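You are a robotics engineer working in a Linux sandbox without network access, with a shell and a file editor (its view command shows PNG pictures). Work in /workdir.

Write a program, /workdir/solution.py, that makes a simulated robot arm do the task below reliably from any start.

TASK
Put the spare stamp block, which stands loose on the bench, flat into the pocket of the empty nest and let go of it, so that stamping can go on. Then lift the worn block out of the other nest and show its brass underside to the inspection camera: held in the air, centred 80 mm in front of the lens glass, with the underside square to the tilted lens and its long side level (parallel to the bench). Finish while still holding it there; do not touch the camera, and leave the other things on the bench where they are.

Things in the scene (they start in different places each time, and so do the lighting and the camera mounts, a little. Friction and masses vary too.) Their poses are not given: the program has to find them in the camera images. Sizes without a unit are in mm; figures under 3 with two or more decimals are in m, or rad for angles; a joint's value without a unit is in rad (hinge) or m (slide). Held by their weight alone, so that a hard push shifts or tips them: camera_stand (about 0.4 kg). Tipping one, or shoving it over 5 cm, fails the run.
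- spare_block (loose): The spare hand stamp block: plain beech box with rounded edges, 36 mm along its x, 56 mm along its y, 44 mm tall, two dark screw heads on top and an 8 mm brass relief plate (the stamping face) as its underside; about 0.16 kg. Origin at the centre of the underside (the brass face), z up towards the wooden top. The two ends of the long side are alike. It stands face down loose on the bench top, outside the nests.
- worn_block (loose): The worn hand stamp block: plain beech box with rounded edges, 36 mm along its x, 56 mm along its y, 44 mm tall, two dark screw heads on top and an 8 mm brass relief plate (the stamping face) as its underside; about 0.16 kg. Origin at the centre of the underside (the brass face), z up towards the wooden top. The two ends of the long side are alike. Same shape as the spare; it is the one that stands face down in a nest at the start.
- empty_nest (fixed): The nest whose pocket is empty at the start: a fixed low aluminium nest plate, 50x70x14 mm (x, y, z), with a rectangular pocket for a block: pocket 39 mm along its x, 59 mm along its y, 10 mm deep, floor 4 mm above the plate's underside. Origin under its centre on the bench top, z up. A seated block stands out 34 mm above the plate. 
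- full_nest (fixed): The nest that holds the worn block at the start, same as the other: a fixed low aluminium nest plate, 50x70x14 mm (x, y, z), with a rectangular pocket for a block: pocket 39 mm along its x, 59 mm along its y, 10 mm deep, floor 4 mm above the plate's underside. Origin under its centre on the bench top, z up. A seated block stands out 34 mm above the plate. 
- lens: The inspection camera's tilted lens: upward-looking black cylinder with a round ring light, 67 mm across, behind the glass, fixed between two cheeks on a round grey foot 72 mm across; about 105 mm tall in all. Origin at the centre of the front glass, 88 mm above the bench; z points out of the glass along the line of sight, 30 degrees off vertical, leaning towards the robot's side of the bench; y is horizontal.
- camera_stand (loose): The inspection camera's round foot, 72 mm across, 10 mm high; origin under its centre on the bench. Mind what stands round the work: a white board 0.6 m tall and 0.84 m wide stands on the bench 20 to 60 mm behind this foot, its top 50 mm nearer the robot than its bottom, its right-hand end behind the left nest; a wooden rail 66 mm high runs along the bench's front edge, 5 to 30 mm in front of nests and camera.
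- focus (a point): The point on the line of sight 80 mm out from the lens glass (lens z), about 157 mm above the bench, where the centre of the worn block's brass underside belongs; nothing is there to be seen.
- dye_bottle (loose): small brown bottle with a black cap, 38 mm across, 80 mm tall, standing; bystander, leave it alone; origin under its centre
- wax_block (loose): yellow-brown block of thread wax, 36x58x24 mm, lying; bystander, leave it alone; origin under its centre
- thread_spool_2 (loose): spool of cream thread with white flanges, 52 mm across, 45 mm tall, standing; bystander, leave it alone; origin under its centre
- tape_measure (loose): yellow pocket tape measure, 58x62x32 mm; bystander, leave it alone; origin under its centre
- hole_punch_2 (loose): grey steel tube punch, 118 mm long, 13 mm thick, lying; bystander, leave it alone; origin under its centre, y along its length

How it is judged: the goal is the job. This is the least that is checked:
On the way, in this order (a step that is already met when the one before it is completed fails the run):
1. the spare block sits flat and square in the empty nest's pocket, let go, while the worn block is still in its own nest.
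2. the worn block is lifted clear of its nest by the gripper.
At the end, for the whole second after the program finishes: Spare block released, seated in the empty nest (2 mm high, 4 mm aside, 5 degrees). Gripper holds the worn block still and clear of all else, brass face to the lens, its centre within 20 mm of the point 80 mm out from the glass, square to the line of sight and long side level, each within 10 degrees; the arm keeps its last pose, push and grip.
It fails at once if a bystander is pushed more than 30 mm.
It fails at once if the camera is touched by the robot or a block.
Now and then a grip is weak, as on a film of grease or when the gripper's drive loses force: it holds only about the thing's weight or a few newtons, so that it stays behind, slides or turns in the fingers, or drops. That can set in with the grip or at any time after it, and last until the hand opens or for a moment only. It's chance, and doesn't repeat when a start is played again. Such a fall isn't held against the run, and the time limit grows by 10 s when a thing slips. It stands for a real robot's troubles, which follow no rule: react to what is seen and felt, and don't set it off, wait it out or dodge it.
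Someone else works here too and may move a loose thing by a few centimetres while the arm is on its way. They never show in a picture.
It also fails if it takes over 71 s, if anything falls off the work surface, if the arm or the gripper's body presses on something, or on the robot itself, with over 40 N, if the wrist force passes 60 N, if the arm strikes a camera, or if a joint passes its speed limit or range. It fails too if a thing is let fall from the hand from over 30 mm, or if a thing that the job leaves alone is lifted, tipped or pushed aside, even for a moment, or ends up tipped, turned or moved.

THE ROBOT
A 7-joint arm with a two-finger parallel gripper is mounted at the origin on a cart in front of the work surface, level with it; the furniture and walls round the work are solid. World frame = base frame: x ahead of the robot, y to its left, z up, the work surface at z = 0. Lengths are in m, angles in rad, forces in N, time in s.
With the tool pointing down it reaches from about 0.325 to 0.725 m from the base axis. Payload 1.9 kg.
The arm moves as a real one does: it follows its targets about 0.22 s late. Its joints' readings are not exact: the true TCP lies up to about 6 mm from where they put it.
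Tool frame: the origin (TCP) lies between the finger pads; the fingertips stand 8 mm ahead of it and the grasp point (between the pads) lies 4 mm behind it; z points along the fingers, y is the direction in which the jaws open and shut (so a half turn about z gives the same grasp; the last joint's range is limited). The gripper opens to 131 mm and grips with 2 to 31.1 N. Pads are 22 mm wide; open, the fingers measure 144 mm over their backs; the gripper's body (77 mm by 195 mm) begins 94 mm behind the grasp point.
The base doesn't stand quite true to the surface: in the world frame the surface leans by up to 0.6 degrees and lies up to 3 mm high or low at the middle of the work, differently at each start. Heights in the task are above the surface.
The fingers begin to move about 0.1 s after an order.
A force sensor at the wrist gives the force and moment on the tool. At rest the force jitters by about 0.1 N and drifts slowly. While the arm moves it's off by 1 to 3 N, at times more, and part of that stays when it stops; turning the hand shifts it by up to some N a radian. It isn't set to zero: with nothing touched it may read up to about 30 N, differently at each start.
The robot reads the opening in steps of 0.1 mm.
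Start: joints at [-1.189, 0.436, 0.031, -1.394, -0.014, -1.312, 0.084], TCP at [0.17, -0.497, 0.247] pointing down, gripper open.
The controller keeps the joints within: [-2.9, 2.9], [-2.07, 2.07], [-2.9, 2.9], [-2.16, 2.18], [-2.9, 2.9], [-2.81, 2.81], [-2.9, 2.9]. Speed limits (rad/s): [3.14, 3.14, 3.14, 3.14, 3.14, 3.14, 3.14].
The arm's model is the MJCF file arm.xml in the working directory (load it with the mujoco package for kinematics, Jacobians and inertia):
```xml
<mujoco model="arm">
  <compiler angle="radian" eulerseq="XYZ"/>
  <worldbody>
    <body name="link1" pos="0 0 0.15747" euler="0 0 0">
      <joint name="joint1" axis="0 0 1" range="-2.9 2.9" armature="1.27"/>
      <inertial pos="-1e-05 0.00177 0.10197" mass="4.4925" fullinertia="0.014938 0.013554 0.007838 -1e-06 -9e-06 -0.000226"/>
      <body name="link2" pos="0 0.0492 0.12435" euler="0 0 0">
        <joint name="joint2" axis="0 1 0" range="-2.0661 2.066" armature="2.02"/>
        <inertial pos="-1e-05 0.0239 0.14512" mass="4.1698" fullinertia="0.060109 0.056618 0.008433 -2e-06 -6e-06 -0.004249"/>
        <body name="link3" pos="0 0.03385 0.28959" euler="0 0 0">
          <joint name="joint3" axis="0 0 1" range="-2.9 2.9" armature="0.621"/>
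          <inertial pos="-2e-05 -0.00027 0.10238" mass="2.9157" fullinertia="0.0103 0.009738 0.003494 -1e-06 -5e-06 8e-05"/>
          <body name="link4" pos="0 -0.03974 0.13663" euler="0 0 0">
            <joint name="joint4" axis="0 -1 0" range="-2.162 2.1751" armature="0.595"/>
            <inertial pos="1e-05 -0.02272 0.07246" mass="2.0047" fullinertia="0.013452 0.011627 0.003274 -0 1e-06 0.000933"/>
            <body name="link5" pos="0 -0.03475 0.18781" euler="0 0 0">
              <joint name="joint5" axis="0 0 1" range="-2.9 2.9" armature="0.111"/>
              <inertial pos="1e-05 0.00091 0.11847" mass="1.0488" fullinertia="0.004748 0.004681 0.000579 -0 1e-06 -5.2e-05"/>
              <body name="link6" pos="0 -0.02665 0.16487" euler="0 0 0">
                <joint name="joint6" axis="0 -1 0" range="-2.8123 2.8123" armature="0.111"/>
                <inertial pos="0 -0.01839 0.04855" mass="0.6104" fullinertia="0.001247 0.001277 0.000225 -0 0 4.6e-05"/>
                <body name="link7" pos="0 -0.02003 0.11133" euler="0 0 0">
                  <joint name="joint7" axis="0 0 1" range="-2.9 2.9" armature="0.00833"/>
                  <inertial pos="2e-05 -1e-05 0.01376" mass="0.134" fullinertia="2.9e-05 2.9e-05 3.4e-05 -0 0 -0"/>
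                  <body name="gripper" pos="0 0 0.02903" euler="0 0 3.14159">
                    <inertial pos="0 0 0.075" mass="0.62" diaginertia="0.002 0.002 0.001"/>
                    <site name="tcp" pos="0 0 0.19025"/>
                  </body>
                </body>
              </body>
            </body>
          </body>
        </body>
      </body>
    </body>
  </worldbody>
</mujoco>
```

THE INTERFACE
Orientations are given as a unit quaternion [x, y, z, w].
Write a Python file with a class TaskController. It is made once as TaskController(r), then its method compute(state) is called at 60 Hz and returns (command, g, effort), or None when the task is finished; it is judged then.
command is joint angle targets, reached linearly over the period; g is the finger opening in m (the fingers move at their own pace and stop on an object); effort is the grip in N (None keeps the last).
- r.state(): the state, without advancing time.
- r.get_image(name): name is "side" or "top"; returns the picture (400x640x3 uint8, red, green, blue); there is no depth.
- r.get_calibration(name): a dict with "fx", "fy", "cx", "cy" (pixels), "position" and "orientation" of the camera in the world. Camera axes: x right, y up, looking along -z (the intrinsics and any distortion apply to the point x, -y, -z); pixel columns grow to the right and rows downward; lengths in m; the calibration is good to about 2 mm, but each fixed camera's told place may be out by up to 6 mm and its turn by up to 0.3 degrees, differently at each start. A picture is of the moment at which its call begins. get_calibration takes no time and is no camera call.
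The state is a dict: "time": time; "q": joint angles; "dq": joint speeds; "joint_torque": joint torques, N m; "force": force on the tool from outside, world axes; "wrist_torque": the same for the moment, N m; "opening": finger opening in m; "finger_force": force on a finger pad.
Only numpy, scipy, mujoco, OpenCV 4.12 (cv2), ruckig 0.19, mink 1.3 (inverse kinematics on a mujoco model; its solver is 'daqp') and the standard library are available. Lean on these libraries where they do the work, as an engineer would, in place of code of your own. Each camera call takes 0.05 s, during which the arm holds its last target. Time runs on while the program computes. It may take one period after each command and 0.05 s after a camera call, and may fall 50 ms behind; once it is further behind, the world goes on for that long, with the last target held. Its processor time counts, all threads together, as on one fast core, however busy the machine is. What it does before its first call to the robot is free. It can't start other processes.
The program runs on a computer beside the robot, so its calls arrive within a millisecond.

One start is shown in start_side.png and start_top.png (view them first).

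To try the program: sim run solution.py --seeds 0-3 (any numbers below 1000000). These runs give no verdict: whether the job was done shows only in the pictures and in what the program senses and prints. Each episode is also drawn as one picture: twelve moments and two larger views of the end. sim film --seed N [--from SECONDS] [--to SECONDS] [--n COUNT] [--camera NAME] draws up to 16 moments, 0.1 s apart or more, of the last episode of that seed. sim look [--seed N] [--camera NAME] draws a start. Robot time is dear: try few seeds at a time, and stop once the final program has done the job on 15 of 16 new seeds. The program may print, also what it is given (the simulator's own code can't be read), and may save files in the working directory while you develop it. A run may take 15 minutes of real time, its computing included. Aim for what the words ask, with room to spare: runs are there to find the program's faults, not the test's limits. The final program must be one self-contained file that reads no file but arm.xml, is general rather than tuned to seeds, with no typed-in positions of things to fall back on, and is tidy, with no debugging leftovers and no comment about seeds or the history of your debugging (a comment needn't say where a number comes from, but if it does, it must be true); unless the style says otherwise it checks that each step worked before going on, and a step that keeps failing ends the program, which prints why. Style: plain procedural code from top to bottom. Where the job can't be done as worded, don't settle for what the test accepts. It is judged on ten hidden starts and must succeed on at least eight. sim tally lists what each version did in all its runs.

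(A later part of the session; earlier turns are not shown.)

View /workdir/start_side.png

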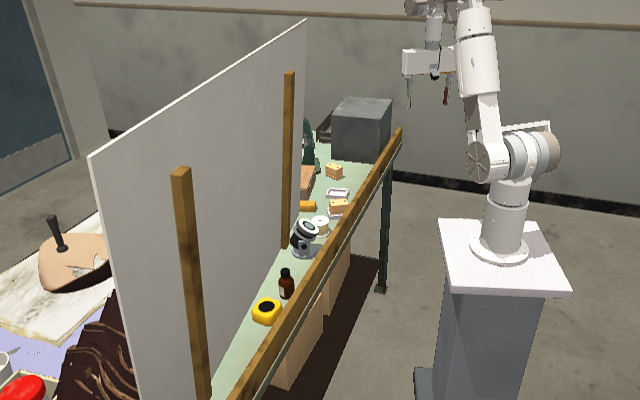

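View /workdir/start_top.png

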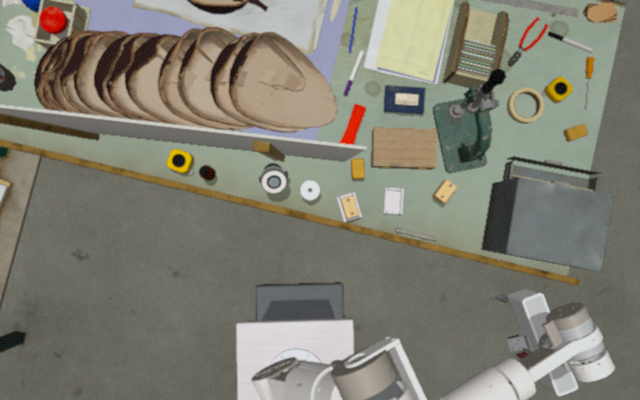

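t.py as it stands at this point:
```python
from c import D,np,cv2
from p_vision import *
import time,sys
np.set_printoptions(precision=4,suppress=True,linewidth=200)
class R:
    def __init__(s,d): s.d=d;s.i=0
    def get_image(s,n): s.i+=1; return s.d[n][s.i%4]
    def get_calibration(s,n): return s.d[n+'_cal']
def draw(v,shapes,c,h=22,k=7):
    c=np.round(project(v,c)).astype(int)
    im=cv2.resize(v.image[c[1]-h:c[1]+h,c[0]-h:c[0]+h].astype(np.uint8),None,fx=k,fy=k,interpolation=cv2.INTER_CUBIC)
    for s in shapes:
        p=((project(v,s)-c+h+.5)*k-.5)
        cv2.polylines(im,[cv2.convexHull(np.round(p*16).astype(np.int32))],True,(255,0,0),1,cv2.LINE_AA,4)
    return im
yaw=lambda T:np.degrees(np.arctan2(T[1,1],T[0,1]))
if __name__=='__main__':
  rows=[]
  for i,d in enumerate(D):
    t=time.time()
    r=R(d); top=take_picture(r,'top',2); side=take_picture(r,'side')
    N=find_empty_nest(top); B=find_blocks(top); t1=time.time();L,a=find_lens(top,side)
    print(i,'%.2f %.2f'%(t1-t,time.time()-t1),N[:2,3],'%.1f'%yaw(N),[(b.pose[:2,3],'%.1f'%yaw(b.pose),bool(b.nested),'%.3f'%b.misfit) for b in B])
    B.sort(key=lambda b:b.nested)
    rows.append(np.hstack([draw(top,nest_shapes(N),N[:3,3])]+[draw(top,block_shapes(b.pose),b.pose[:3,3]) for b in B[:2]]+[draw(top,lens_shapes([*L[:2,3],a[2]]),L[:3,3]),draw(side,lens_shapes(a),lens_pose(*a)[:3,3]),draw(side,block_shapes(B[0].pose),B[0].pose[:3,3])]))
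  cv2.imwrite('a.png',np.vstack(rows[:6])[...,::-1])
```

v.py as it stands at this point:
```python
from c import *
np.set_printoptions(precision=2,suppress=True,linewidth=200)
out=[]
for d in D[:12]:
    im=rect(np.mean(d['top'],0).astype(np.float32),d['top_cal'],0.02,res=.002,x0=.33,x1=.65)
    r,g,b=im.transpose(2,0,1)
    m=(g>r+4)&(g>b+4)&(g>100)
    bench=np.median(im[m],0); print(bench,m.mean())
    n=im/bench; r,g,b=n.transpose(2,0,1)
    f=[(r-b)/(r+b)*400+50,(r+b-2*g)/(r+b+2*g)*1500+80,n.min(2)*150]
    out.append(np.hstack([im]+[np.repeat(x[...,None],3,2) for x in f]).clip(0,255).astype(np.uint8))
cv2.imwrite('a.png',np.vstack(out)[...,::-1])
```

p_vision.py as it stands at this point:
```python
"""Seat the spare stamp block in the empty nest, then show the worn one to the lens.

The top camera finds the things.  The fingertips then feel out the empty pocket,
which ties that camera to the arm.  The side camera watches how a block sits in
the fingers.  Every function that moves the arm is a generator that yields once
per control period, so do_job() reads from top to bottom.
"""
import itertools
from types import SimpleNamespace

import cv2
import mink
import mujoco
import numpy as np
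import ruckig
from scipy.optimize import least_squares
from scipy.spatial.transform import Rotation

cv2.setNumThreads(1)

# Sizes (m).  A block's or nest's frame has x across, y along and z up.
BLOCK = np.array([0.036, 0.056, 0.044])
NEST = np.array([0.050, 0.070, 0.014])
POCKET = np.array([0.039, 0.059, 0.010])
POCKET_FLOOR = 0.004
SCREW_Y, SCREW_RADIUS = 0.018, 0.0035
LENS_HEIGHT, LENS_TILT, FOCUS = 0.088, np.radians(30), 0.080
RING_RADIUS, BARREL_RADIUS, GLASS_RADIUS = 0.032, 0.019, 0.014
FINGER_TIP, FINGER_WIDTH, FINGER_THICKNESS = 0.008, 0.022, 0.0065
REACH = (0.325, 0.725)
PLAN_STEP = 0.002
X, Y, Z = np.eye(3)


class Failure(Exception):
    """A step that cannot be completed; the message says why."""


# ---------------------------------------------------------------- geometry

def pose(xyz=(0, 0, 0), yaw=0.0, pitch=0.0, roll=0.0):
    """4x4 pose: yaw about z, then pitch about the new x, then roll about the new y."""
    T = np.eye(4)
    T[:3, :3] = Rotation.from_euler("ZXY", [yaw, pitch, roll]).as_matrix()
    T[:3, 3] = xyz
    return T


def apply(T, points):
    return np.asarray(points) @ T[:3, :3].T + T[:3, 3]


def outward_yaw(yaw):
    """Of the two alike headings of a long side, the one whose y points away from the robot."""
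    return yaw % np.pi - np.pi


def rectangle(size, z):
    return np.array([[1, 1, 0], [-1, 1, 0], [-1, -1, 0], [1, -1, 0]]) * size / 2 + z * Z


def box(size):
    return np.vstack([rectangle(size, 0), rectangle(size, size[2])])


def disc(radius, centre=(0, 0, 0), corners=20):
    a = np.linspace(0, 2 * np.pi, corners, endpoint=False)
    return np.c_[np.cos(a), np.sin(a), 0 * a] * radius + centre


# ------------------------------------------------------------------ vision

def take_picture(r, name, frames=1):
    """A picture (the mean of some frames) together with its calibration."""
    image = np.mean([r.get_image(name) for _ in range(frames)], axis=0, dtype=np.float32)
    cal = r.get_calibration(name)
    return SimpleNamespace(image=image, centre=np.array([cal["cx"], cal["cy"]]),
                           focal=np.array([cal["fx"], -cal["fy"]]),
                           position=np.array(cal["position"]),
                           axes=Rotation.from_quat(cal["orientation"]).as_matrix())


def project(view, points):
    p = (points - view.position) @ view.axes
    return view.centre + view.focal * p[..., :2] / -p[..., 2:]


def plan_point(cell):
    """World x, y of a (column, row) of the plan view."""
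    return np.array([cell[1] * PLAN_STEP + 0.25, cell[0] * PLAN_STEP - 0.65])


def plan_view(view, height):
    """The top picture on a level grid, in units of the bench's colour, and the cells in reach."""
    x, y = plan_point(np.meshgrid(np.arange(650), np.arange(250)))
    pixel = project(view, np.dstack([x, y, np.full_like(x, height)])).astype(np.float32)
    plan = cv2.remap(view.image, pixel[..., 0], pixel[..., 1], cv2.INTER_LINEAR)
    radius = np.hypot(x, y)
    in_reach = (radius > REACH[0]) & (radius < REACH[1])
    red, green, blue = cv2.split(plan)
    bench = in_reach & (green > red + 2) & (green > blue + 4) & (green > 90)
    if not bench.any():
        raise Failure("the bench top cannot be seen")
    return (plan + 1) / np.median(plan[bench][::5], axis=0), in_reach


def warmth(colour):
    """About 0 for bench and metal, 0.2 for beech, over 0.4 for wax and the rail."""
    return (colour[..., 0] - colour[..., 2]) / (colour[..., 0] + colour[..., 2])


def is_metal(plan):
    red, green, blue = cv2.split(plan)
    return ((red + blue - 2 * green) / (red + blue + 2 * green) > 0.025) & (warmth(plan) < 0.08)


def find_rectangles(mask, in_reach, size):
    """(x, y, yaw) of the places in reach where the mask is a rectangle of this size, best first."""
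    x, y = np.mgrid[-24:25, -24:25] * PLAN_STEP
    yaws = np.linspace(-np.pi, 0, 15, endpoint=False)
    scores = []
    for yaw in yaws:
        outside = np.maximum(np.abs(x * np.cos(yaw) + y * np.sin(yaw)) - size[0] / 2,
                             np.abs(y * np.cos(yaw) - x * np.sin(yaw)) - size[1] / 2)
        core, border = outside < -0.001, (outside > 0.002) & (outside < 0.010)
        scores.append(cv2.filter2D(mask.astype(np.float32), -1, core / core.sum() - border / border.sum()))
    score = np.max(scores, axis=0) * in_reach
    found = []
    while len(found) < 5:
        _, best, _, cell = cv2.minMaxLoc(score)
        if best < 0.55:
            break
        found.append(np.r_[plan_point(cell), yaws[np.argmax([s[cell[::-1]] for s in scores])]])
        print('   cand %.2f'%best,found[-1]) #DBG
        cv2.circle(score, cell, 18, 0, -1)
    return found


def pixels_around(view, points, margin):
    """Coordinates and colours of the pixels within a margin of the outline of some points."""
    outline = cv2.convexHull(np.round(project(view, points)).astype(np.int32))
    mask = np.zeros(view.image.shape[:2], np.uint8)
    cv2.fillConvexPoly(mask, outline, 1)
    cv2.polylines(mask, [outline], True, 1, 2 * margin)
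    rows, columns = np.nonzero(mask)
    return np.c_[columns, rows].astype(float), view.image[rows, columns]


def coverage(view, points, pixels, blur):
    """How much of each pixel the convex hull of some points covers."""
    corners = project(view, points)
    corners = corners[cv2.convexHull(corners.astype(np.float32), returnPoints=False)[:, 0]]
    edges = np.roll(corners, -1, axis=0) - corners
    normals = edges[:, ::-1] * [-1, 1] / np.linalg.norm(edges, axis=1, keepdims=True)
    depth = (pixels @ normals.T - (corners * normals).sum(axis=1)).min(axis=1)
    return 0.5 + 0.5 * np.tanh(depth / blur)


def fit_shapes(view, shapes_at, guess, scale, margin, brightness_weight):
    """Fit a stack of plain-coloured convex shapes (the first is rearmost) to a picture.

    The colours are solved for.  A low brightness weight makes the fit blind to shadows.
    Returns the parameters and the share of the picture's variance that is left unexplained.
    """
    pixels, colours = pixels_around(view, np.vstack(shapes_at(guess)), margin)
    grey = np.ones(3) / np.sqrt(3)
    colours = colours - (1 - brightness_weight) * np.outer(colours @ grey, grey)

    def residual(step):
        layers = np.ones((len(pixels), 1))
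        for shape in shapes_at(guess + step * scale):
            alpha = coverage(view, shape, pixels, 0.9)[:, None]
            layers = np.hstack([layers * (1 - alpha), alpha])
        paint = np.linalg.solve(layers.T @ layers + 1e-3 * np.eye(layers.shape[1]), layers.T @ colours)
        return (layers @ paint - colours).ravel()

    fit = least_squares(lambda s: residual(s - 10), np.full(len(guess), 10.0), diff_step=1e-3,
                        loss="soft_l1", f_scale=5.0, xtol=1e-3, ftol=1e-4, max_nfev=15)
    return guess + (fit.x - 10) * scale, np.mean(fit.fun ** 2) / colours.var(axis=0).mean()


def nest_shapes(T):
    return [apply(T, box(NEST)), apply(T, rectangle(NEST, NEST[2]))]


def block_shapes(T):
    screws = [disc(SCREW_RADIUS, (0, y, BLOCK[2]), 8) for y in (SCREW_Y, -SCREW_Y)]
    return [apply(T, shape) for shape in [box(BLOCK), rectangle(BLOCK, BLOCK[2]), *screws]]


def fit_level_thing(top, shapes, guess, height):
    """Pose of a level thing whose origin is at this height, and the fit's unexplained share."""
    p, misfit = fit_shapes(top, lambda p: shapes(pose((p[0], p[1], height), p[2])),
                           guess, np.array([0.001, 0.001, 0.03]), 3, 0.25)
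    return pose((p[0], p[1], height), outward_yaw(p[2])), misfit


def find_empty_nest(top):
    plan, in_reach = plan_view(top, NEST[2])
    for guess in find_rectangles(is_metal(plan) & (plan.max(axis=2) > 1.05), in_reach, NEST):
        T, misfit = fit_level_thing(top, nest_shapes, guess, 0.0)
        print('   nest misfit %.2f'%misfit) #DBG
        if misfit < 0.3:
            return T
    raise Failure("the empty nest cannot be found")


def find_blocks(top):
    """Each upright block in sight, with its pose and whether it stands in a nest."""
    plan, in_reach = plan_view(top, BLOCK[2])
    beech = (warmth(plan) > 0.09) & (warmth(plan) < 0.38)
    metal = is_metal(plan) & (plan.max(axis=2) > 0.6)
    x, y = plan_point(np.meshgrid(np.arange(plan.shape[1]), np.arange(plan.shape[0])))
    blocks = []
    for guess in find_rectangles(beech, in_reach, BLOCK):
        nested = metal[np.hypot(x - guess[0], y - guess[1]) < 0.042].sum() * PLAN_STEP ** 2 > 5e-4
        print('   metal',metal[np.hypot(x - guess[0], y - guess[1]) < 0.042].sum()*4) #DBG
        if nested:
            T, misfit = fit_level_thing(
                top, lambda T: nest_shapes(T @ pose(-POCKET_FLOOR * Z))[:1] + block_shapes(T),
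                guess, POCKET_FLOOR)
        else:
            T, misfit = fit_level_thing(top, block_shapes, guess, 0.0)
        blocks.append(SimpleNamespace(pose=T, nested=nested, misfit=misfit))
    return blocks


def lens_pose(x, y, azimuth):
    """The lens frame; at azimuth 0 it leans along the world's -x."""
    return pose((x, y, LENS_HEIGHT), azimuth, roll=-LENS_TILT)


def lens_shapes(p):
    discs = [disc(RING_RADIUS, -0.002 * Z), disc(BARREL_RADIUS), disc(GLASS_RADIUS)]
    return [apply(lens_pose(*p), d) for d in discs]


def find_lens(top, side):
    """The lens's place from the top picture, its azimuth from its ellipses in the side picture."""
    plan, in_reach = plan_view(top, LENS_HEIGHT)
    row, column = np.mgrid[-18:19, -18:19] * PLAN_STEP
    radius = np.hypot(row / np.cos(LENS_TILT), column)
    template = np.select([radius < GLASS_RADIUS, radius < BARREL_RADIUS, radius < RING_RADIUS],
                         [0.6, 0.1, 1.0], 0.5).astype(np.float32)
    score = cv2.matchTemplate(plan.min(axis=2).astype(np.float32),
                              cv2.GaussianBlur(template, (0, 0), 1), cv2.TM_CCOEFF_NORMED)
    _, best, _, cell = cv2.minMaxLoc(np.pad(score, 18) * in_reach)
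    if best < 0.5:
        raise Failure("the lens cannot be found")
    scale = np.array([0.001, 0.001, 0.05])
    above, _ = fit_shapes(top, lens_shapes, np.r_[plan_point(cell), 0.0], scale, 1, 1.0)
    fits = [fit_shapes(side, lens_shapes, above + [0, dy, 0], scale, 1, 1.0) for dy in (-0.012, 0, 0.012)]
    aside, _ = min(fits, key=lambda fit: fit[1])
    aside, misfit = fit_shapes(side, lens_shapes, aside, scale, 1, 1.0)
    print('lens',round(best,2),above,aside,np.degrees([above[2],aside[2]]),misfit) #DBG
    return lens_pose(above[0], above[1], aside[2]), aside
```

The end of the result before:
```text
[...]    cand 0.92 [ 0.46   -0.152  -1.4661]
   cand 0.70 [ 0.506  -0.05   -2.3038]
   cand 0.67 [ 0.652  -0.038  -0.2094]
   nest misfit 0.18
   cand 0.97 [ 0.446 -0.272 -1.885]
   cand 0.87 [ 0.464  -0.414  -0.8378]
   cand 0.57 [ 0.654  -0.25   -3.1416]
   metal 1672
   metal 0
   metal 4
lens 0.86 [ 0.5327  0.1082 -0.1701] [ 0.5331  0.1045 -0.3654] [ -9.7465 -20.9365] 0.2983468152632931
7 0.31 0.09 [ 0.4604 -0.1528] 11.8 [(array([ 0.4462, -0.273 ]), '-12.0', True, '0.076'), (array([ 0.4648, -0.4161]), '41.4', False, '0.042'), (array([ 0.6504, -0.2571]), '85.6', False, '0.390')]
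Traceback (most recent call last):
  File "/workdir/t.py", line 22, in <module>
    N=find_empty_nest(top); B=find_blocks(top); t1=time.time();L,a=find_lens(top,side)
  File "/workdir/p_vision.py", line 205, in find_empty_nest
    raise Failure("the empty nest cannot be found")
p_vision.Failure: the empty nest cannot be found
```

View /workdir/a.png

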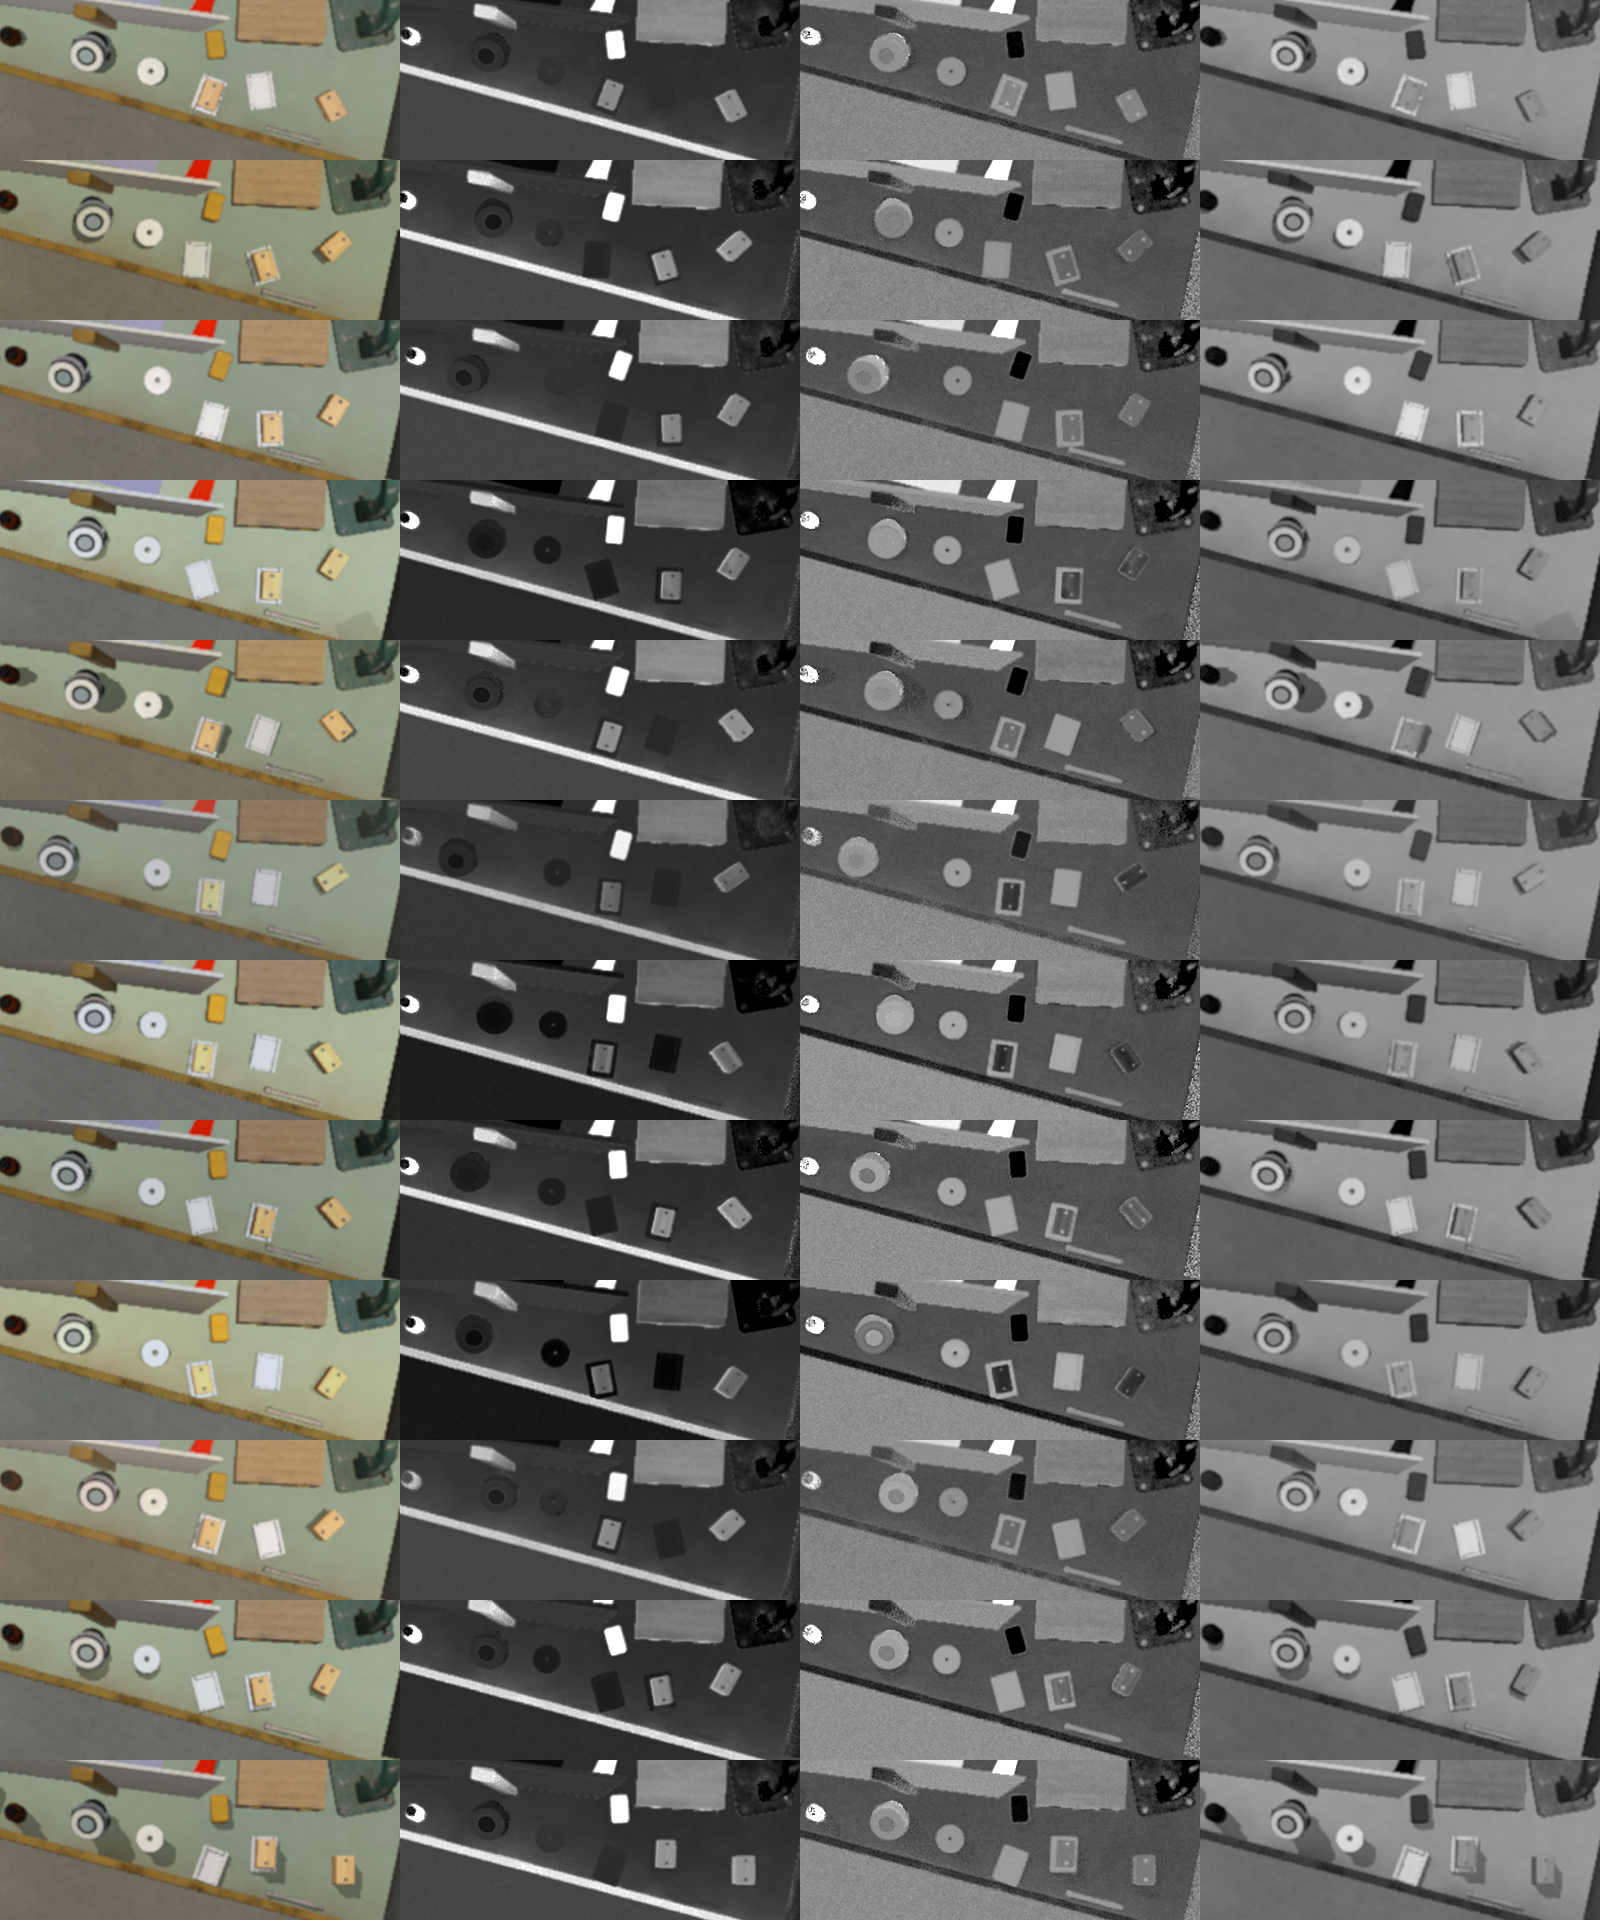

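```bash
cd /workdir; cat > v.py <<'E'
from t import *
d=D[8]; top=take_picture(R(d),'top',2)
plan,ir=plan_view(top,.014)
for p in([.47,-.29],[.52,-.3],[.5,.0]):
    c=plan[int((p[0]-.25)/.002),int((p[1]+.65)/.002)]; u=project(top,np.array(p+[.014])).astype(int); print(c,top.image[u[1],u[0]])
E
python v.py
```

```text
[1.9959 2.0071 2.1906] [215.5 221.5 231.5]
[1.5768 1.5919 1.3929] [170.5 176.  147. ]
[1.5752 1.526  1.2746] [171.  170.  136.5]
```

```bash
cd /workdir; python - <<'E'
s=open('p_vision.py').read()
a=s.index('    bench = in_reach &'); b=s.index('def warmth')
s=s[:a]+'''    greenness = (2 * green - red - blue) * (in_reach & (green > 0.95 * red))
    bench = greenness >= 0.7 * np.percentile(greenness[in_reach], 95)
    return (plan + 1) / np.median(plan[bench][::5], axis=0), in_reach


'''+s[b:]
s=s.replace("best < 0.55","best < 0.65")
s=s.replace('''    grey = np.ones(3)''','''    plain = warmth(colours + 1) < max_warmth
    pixels, colours = pixels[plain], colours[plain]
    grey = np.ones(3)''').replace("margin, brightness_weight):","margin, brightness_weight, max_warmth=1.0):")
s=s.replace("guess, height):","guess, height, max_warmth):").replace("3, 0.25)","3, 0.25, max_warmth)")
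s=s.replace("nest_shapes, guess, 0.0)","nest_shapes, guess, 0.0, 0.16)").replace("guess, POCKET_FLOOR)","guess, POCKET_FLOOR, 0.45)").replace("block_shapes, guess, 0.0)","block_shapes, guess, 0.0, 0.45)")
open('p_vision.py','w').write(s)
E
python t.py | grep -v -E "cand|metal"
```

View /workdir/a.png

```text
   nest misfit 0.05
lens 0.8 [ 0.5328  0.0723 -0.3171] [ 0.5258  0.0806 -0.4234] [-18.1682 -24.261 ] 0.21714537513535945
0 0.39 0.14 [ 0.4695 -0.2722] 7.7 [(array([ 0.4607, -0.1675]), '-20.6', True, '0.058'), (array([ 0.439 , -0.4089]), '27.2', False, '0.034')]
   nest misfit 0.12
lens 0.87 [0.5222 0.0583 0.1835] [0.5246 0.0499 0.115 ] [10.5161  6.5894] 0.3469314187947109
1 0.37 0.12 [ 0.4523 -0.144 ] -4.8 [(array([ 0.4403, -0.2759]), '16.7', True, '0.084'), (array([ 0.4783, -0.4152]), '-48.0', False, '0.059')]
   nest misfit 0.08
lens 0.8 [ 0.5289  0.1146 -0.3658] [ 0.5297  0.1148 -0.4934] [-20.9612 -28.2691] 0.2056087111350772
2 0.32 0.12 [ 0.4492 -0.1747] -15.0 [(array([ 0.4341, -0.2895]), '2.3', True, '0.072'), (array([ 0.47  , -0.4139]), '-31.7', False, '0.033')]
   nest misfit 0.06
lens 0.84 [ 0.5203  0.0744 -0.012 ] [ 0.5265  0.0755 -0.1019] [-0.6851 -5.8361] 0.30302328014842844
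3 0.44 0.17 [ 0.4528 -0.1535] 16.7 [(array([ 0.4398, -0.2883]), '-3.0', True, '0.083'), (array([ 0.4827, -0.413 ]), '-32.9', False, '0.060'), (array([0.696 , 0.2205]), '72.1', True, '0.609')]
   nest misfit 0.12
lens 0.82 [ 0.5345  0.0804 -0.0253] [ 0.5353  0.0926 -0.1385] [-1.4472 -7.9379] 0.3025686028809198
4 0.38 0.11 [ 0.462  -0.2748] -19.2 [(array([ 0.4567, -0.1654]), '-17.4', True, '0.152'), (array([ 0.4794, -0.4182]), '39.0', False, '0.075')]
   nest misfit 0.08
lens 0.89 [0.5232 0.1286 0.1608] [ 0.5233  0.1284 -0.0354] [ 9.2111 -2.0296] 0.31948291389193667
5 0.46 0.13 [ 0.4763 -0.283 ] -7.9 [(array([ 0.4574, -0.1693]), '-6.1', True, '0.128'), (array([ 0.4955, -0.4093]), '-56.4', False, '0.063'), (array([0.6234, 0.0795]), '79.5', True, '0.486')]
   nest misfit 0.09
lens 0.87 [0.527  0.0556 0.1566] [0.5282 0.0546 0.002 ] [8.9723 0.1147] 0.39338109367849966
6 0.43 0.14 [ 0.4645 -0.2812] -11.8 [(array([ 0.4536, -0.1539]), '-8.4', True, '0.223'), (array([ 0.4551, -0.3989]), '35.6', False, '0.098'), (array([0.625, 0.073]), '69.7', True, '0.606')]
   nest misfit 0.08
lens 0.86 [ 0.5327  0.1082 -0.1701] [ 0.5331  0.1045 -0.3654] [ -9.7465 -20.9365] 0.2983468152632931
7 0.34 0.12 [ 0.4604 -0.1528] 11.9 [(array([ 0.4462, -0.273 ]), '-12.0', True, '0.076'), (array([ 0.4648, -0.4161]), '41.4', False, '0.042')]
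   nest misfit 0.05
lens 0.85 [0.5286 0.0957 0.328 ] [0.5278 0.0835 0.2288] [18.7907 13.1076] 0.4825573592362789
8 0.43 0.16 [ 0.4681 -0.2876] -6.2 [(array([ 0.4451, -0.4086]), '-35.2', False, '0.075'), (array([ 0.4518, -0.1518]), '10.4', True, '0.209'), (array([0.6275, 0.0674]), '70.7', True, '0.548')]
   nest misfit 0.08
lens 0.88 [ 0.5317  0.0524 -0.1927] [ 0.5317  0.0588 -0.2809] [-11.0383 -16.0949] 0.33583387277497206
9 0.43 0.12 [ 0.4529 -0.2889] 12.3 [(array([ 0.4626, -0.1665]), '-15.3', True, '0.094'), (array([ 0.4799, -0.402 ]), '-46.7', False, '0.051'), (array([0.6193, 0.0776]), '77.9', True, '0.488')]
   nest misfit 0.09
lens 0.82 [ 0.538   0.0713 -0.12  ] [ 0.5317  0.0905 -0.2041] [ -6.8766 -11.6935] 0.3823925887525153
10 0.40 0.13 [ 0.4686 -0.1655] 15.4 [(array([ 0.4689, -0.2692]), '10.2', True, '0.097'), (array([ 0.4909, -0.3973]), '-29.1', False, '0.072')]
   nest misfit 0.20
lens 0.82 [ 0.5156  0.0712 -0.2242] [ 0.503   0.0252 -2.7269] [ -12.8449 -156.2418] 0.6174146936134867
11 0.38 0.15 [ 0.441  -0.1706] -20.6 [(array([ 0.463 , -0.2773]), '-3.0', True, '0.088'), (array([ 0.4304, -0.4336]), '0.3', False, '0.066')]
```

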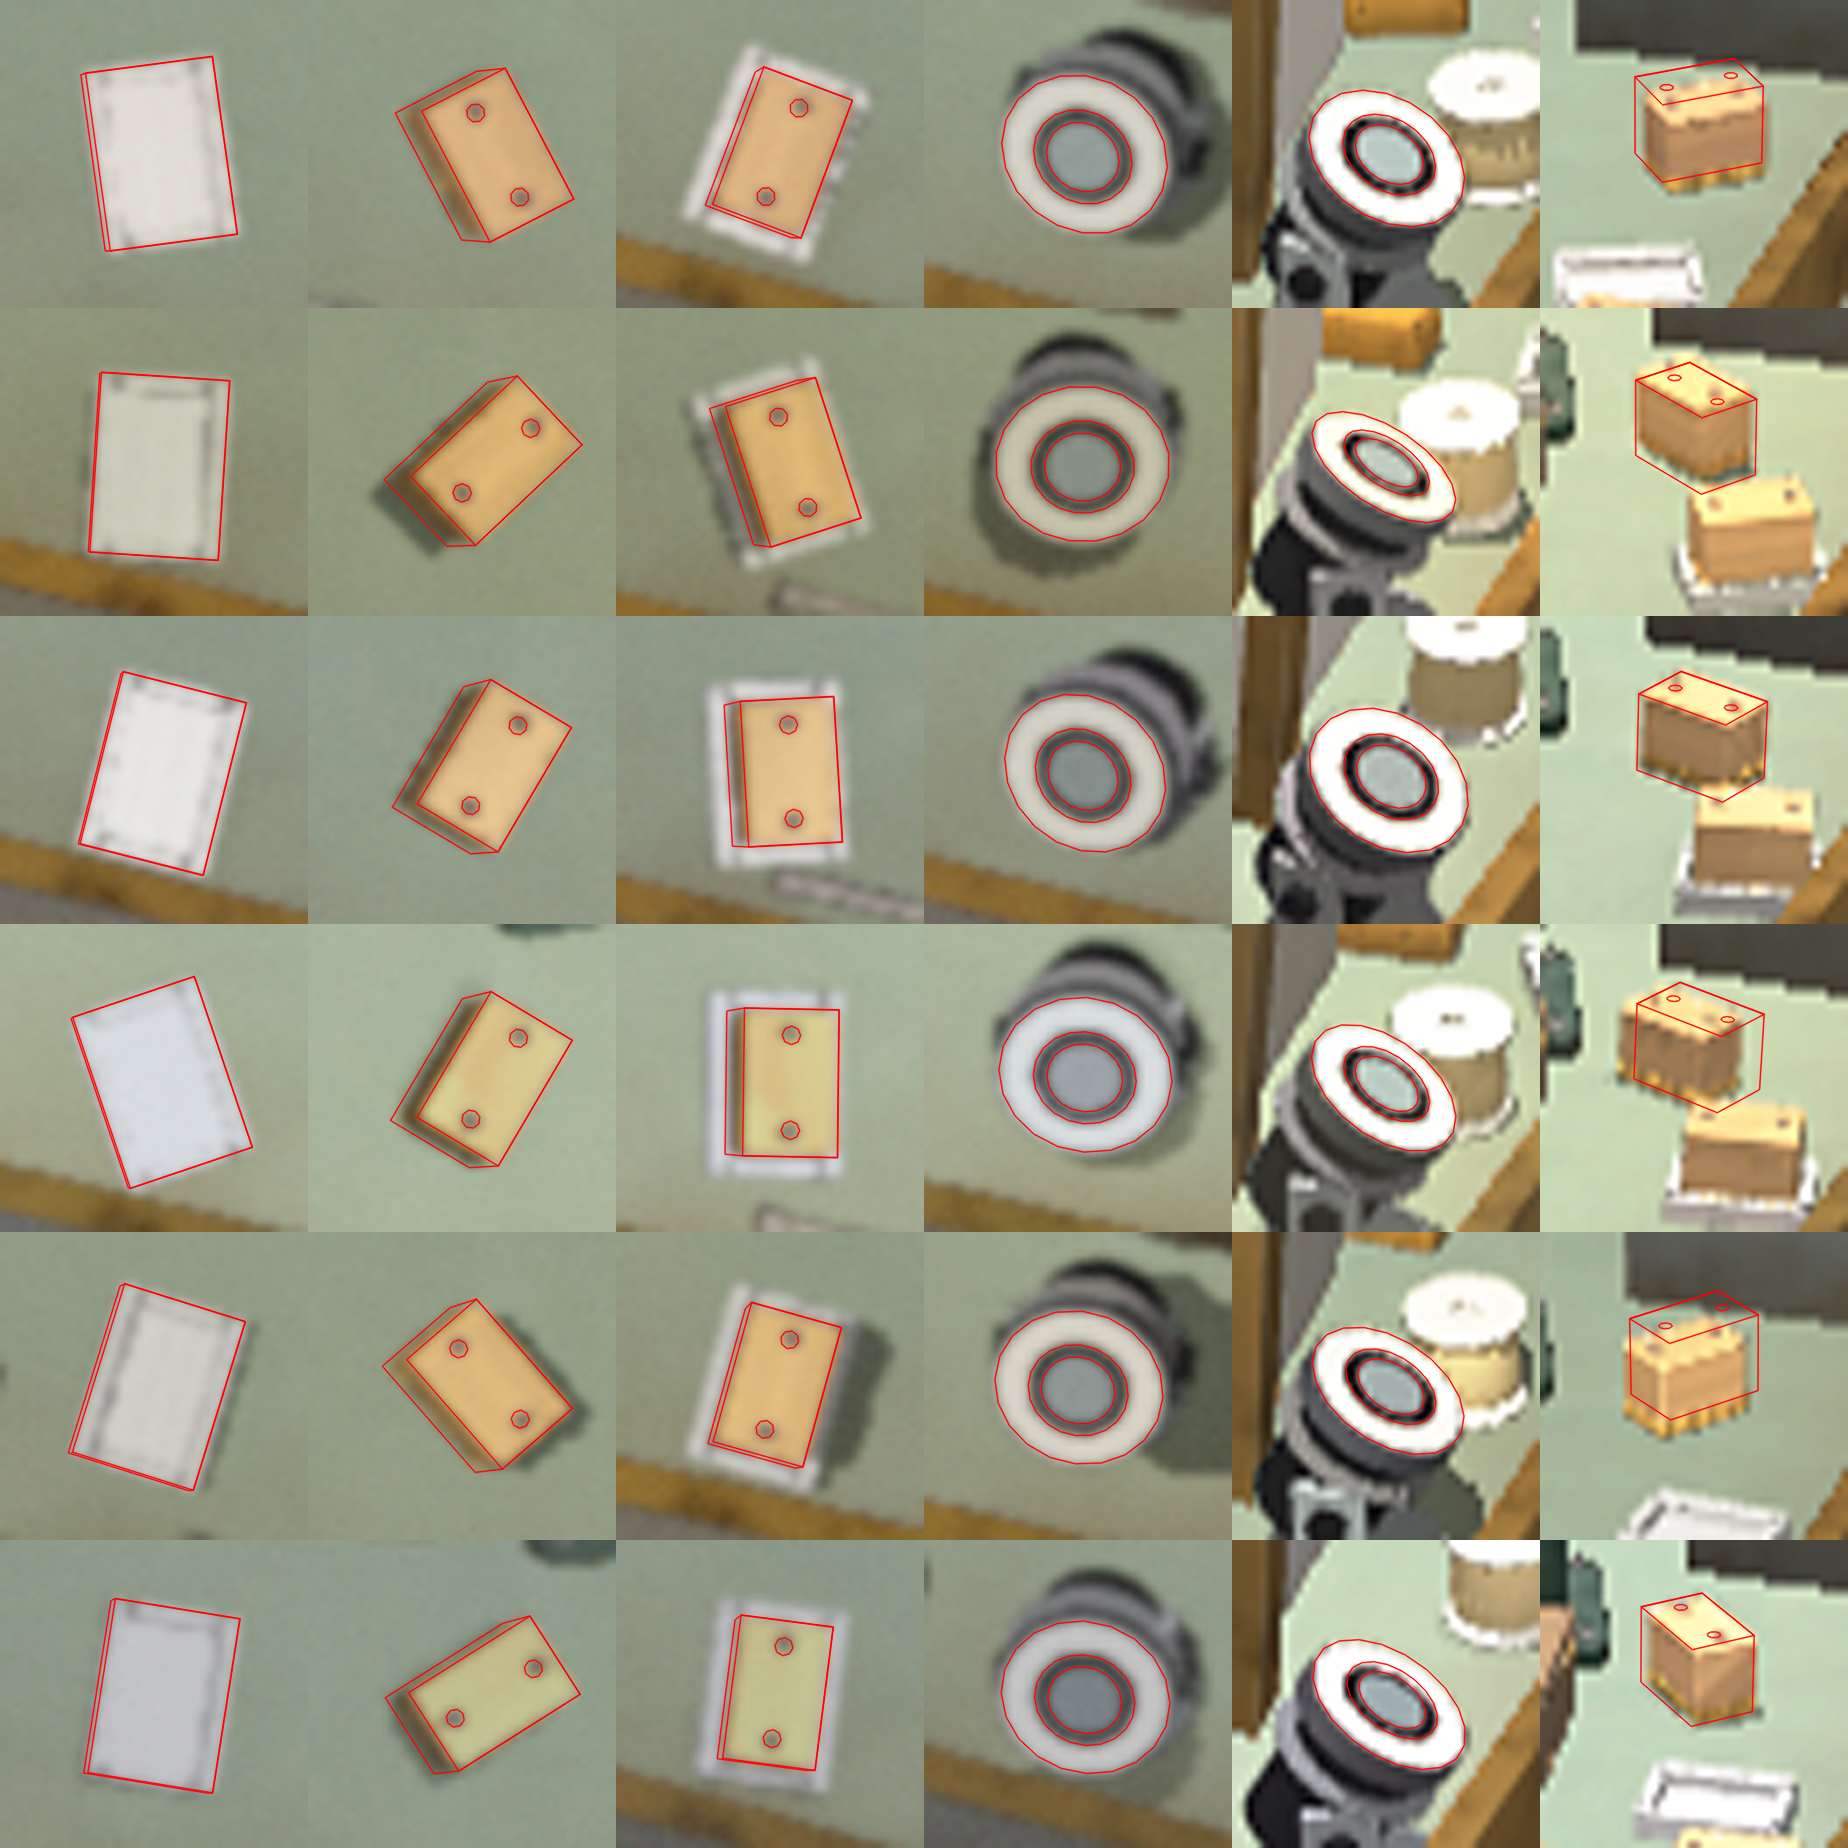

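```bash
cd /workdir; cat > v.py <<'E'
from t import *
import p_vision as V, io, contextlib
def shapes(p,g):
    T=lens_pose(*p[:3])
    return [apply(T,s) for s in [np.vstack([disc(.0335,-g[3]*Z),disc(.0335,-(g[3]+.012)*Z)]),disc(g[0],-g[3]*Z),np.vstack([disc(g[1]),disc(g[1],-g[3]*Z)]),disc(g[2])]]
G=[]
for d in D[:11]:
    top=take_picture(R(d),'top',2); side=take_picture(R(d),'side')
    with contextlib.redirect_stdout(io.StringIO()): L,a=find_lens(top,side)
    g0=[.031,.018,.0135,.002]; sc=np.array([.001,.001,.05]+[.001]*4)
    pt,m1=fit_shapes(top,lambda p:shapes(p,p[3:]),np.r_[L[:2,3],a[2],g0],sc,1,1.)
    ps,m2=fit_shapes(side,lambda p:shapes(p,p[3:]),np.r_[a,g0],sc,1,1.)
    print(np.degrees([pt[2],ps[2]]),pt[3:]*1e3,ps[3:]*1e3,round(m1,2),round(m2,2)); G.append((top,side,pt,ps))
g=np.median([x[3][3:] for x in G],0);print(g)
for top,side,pt,ps in G:
    print(np.degrees([fit_shapes(v,lambda p:shapes(p,g),p[:3],sc[:3],1,1.)[0][2] for v,p in((top,pt),(side,ps))]))
E
python v.py
```

```text
[-21.1598 -23.0851] [32.6553 18.7584 14.4169  1.0256] [32.3281 17.5431 15.6732  0.5032] 0.07 0.14
[10.1292  6.4309] [31.964  18.9956 14.2994  1.0576] [32.5098 18.0679 14.3628  0.1616] 0.06 0.32
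[-22.7522 -23.4596] [32.5072 18.7367 14.2226  0.4927] [33.3714 17.7444 16.3356  0.4511] 0.06 0.15
[-3.3954 -4.5446] [32.3607 18.5763 14.4427  1.536 ] [32.6066 17.624  15.4421  0.6936] 0.07 0.22
[-7.2344 -7.9708] [32.7081 18.8052 14.157   0.8413] [32.1679 17.6889 15.4794  0.3892] 0.09 0.22
[8.3697 1.7538] [32.0954 18.977  13.9265  1.0278] [33.3593 18.0045 15.0993  0.017 ] 0.04 0.25
[9.6494 3.1095] [32.3683 18.6973 14.0673  0.5274] [33.3552 17.2835 14.411   0.0127] 0.06 0.31
[ -9.8084 -15.969 ] [32.5084 18.6822 14.1642  0.6884] [34.0018 17.5632 15.7136 -0.0008] 0.04 0.21
[19.1277 14.0106] [32.0408 18.9105 14.2955  0.7329] [32.8071 18.6827 14.099   0.0008] 0.09 0.27
[-11.8144 -17.836 ] [32.3103 18.8742 14.2078  0.9519] [31.8924 17.9796 15.0325  0.0104] 0.05 0.19
[ -9.3674 -13.4853] [31.9639 18.7874 14.3372  1.1561] [31.5931 17.4673 15.2513  0.706 ] 0.07 0.22
[0.0326 0.0177 0.0153 0.0002]
[-18.7311 -23.1284]
[9.5721 6.7906]
[-21.7534 -27.4948]
[-2.268  -5.0442]
[-5.5728 -7.5491]
[9.0716 0.2293]
[9.6798 3.5592]
[ -9.3586 -19.4111]
[19.9558 13.3901]
[-11.1842 -16.1599]
[ -8.9791 -11.6553]
```

```bash
cd /workdir; cat > v.py <<'E'
from t import *
import p_vision as V, io, contextlib
def cyl(r,a,b): return np.vstack([disc(r,-a*Z),disc(r,-b*Z)])
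def shapes(p,th,hl):
    T=lens_pose(*p[:3])
    return [apply(T,s) for s in [cyl(.0335,.001+th,hl),cyl(.032,.001,.001+th),disc(.0185),disc(.0145)]]
G=[]
for d in D[:11]:
    top=take_picture(R(d),'top',2); side=take_picture(R(d),'side')
    with contextlib.redirect_stdout(io.StringIO()): L,a=find_lens(top,side)
    G.append((top,side,np.r_[L[:2,3],a[2]],a))
sc=np.array([.001,.001,.05])
for th,hl in((0,.012),(.001,.012),(.002,.012),(.003,.012),(.002,.016)):
    o=np.array([[(lambda f:(np.degrees(f[0][2]),f[1]))(fit_shapes(v,lambda p:shapes(p,th,hl),p,sc,1,1.)) for v,p in((top,pt),(side,ps))] for top,side,pt,ps in G])
    print(th,hl,o[:,:,1].mean(0),(o[:,0,0]-o[:,1,0]).round(1),o[:,0,0].round(0))
E
python v.py
```

```text
0 0.012 [0.0703 0.2359] [ 4.8  3.   5.8  4.   3.8  8.3  5.7 10.   5.3  6.4  3.7] [-19.  10. -22.  -2.  -5.   9.  10.  -9.  20. -10.  -8.]
0.001 0.012 [0.0677 0.2387] [3.5 1.6 3.9 1.7 1.3 6.3 2.7 6.9 3.7 4.6 1.2] [-20.  10. -23.  -3.  -6.   9.   9. -10.  20. -10.  -9.]
0.002 0.012 [0.0667 0.2533] [ 2.3  0.7  1.7 -0.6 -0.5  3.9  0.2  5.1  1.4  3.  -0.3] [-20.  11. -24.  -4.  -6.   8.   9. -11.  19. -11. -10.]
0.003 0.012 [0.0678 0.2757] [ 0.1 -1.2  0.3 -2.9 -3.4  1.6 -2.7  3.5 -1.4  0.8 -4.2] [-21.  10. -25.  -4.  -8.   7.   8. -11.  18. -12. -11.]
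0.002 0.016 [0.076  0.2257] [ 0.7  0.3  0.7 -1.4 -1.8  1.4  0.   3.5  1.2  1.4 -3.3] [-21.  10. -25.  -4.  -7.   6.   9. -11.  18. -12. -11.]
```

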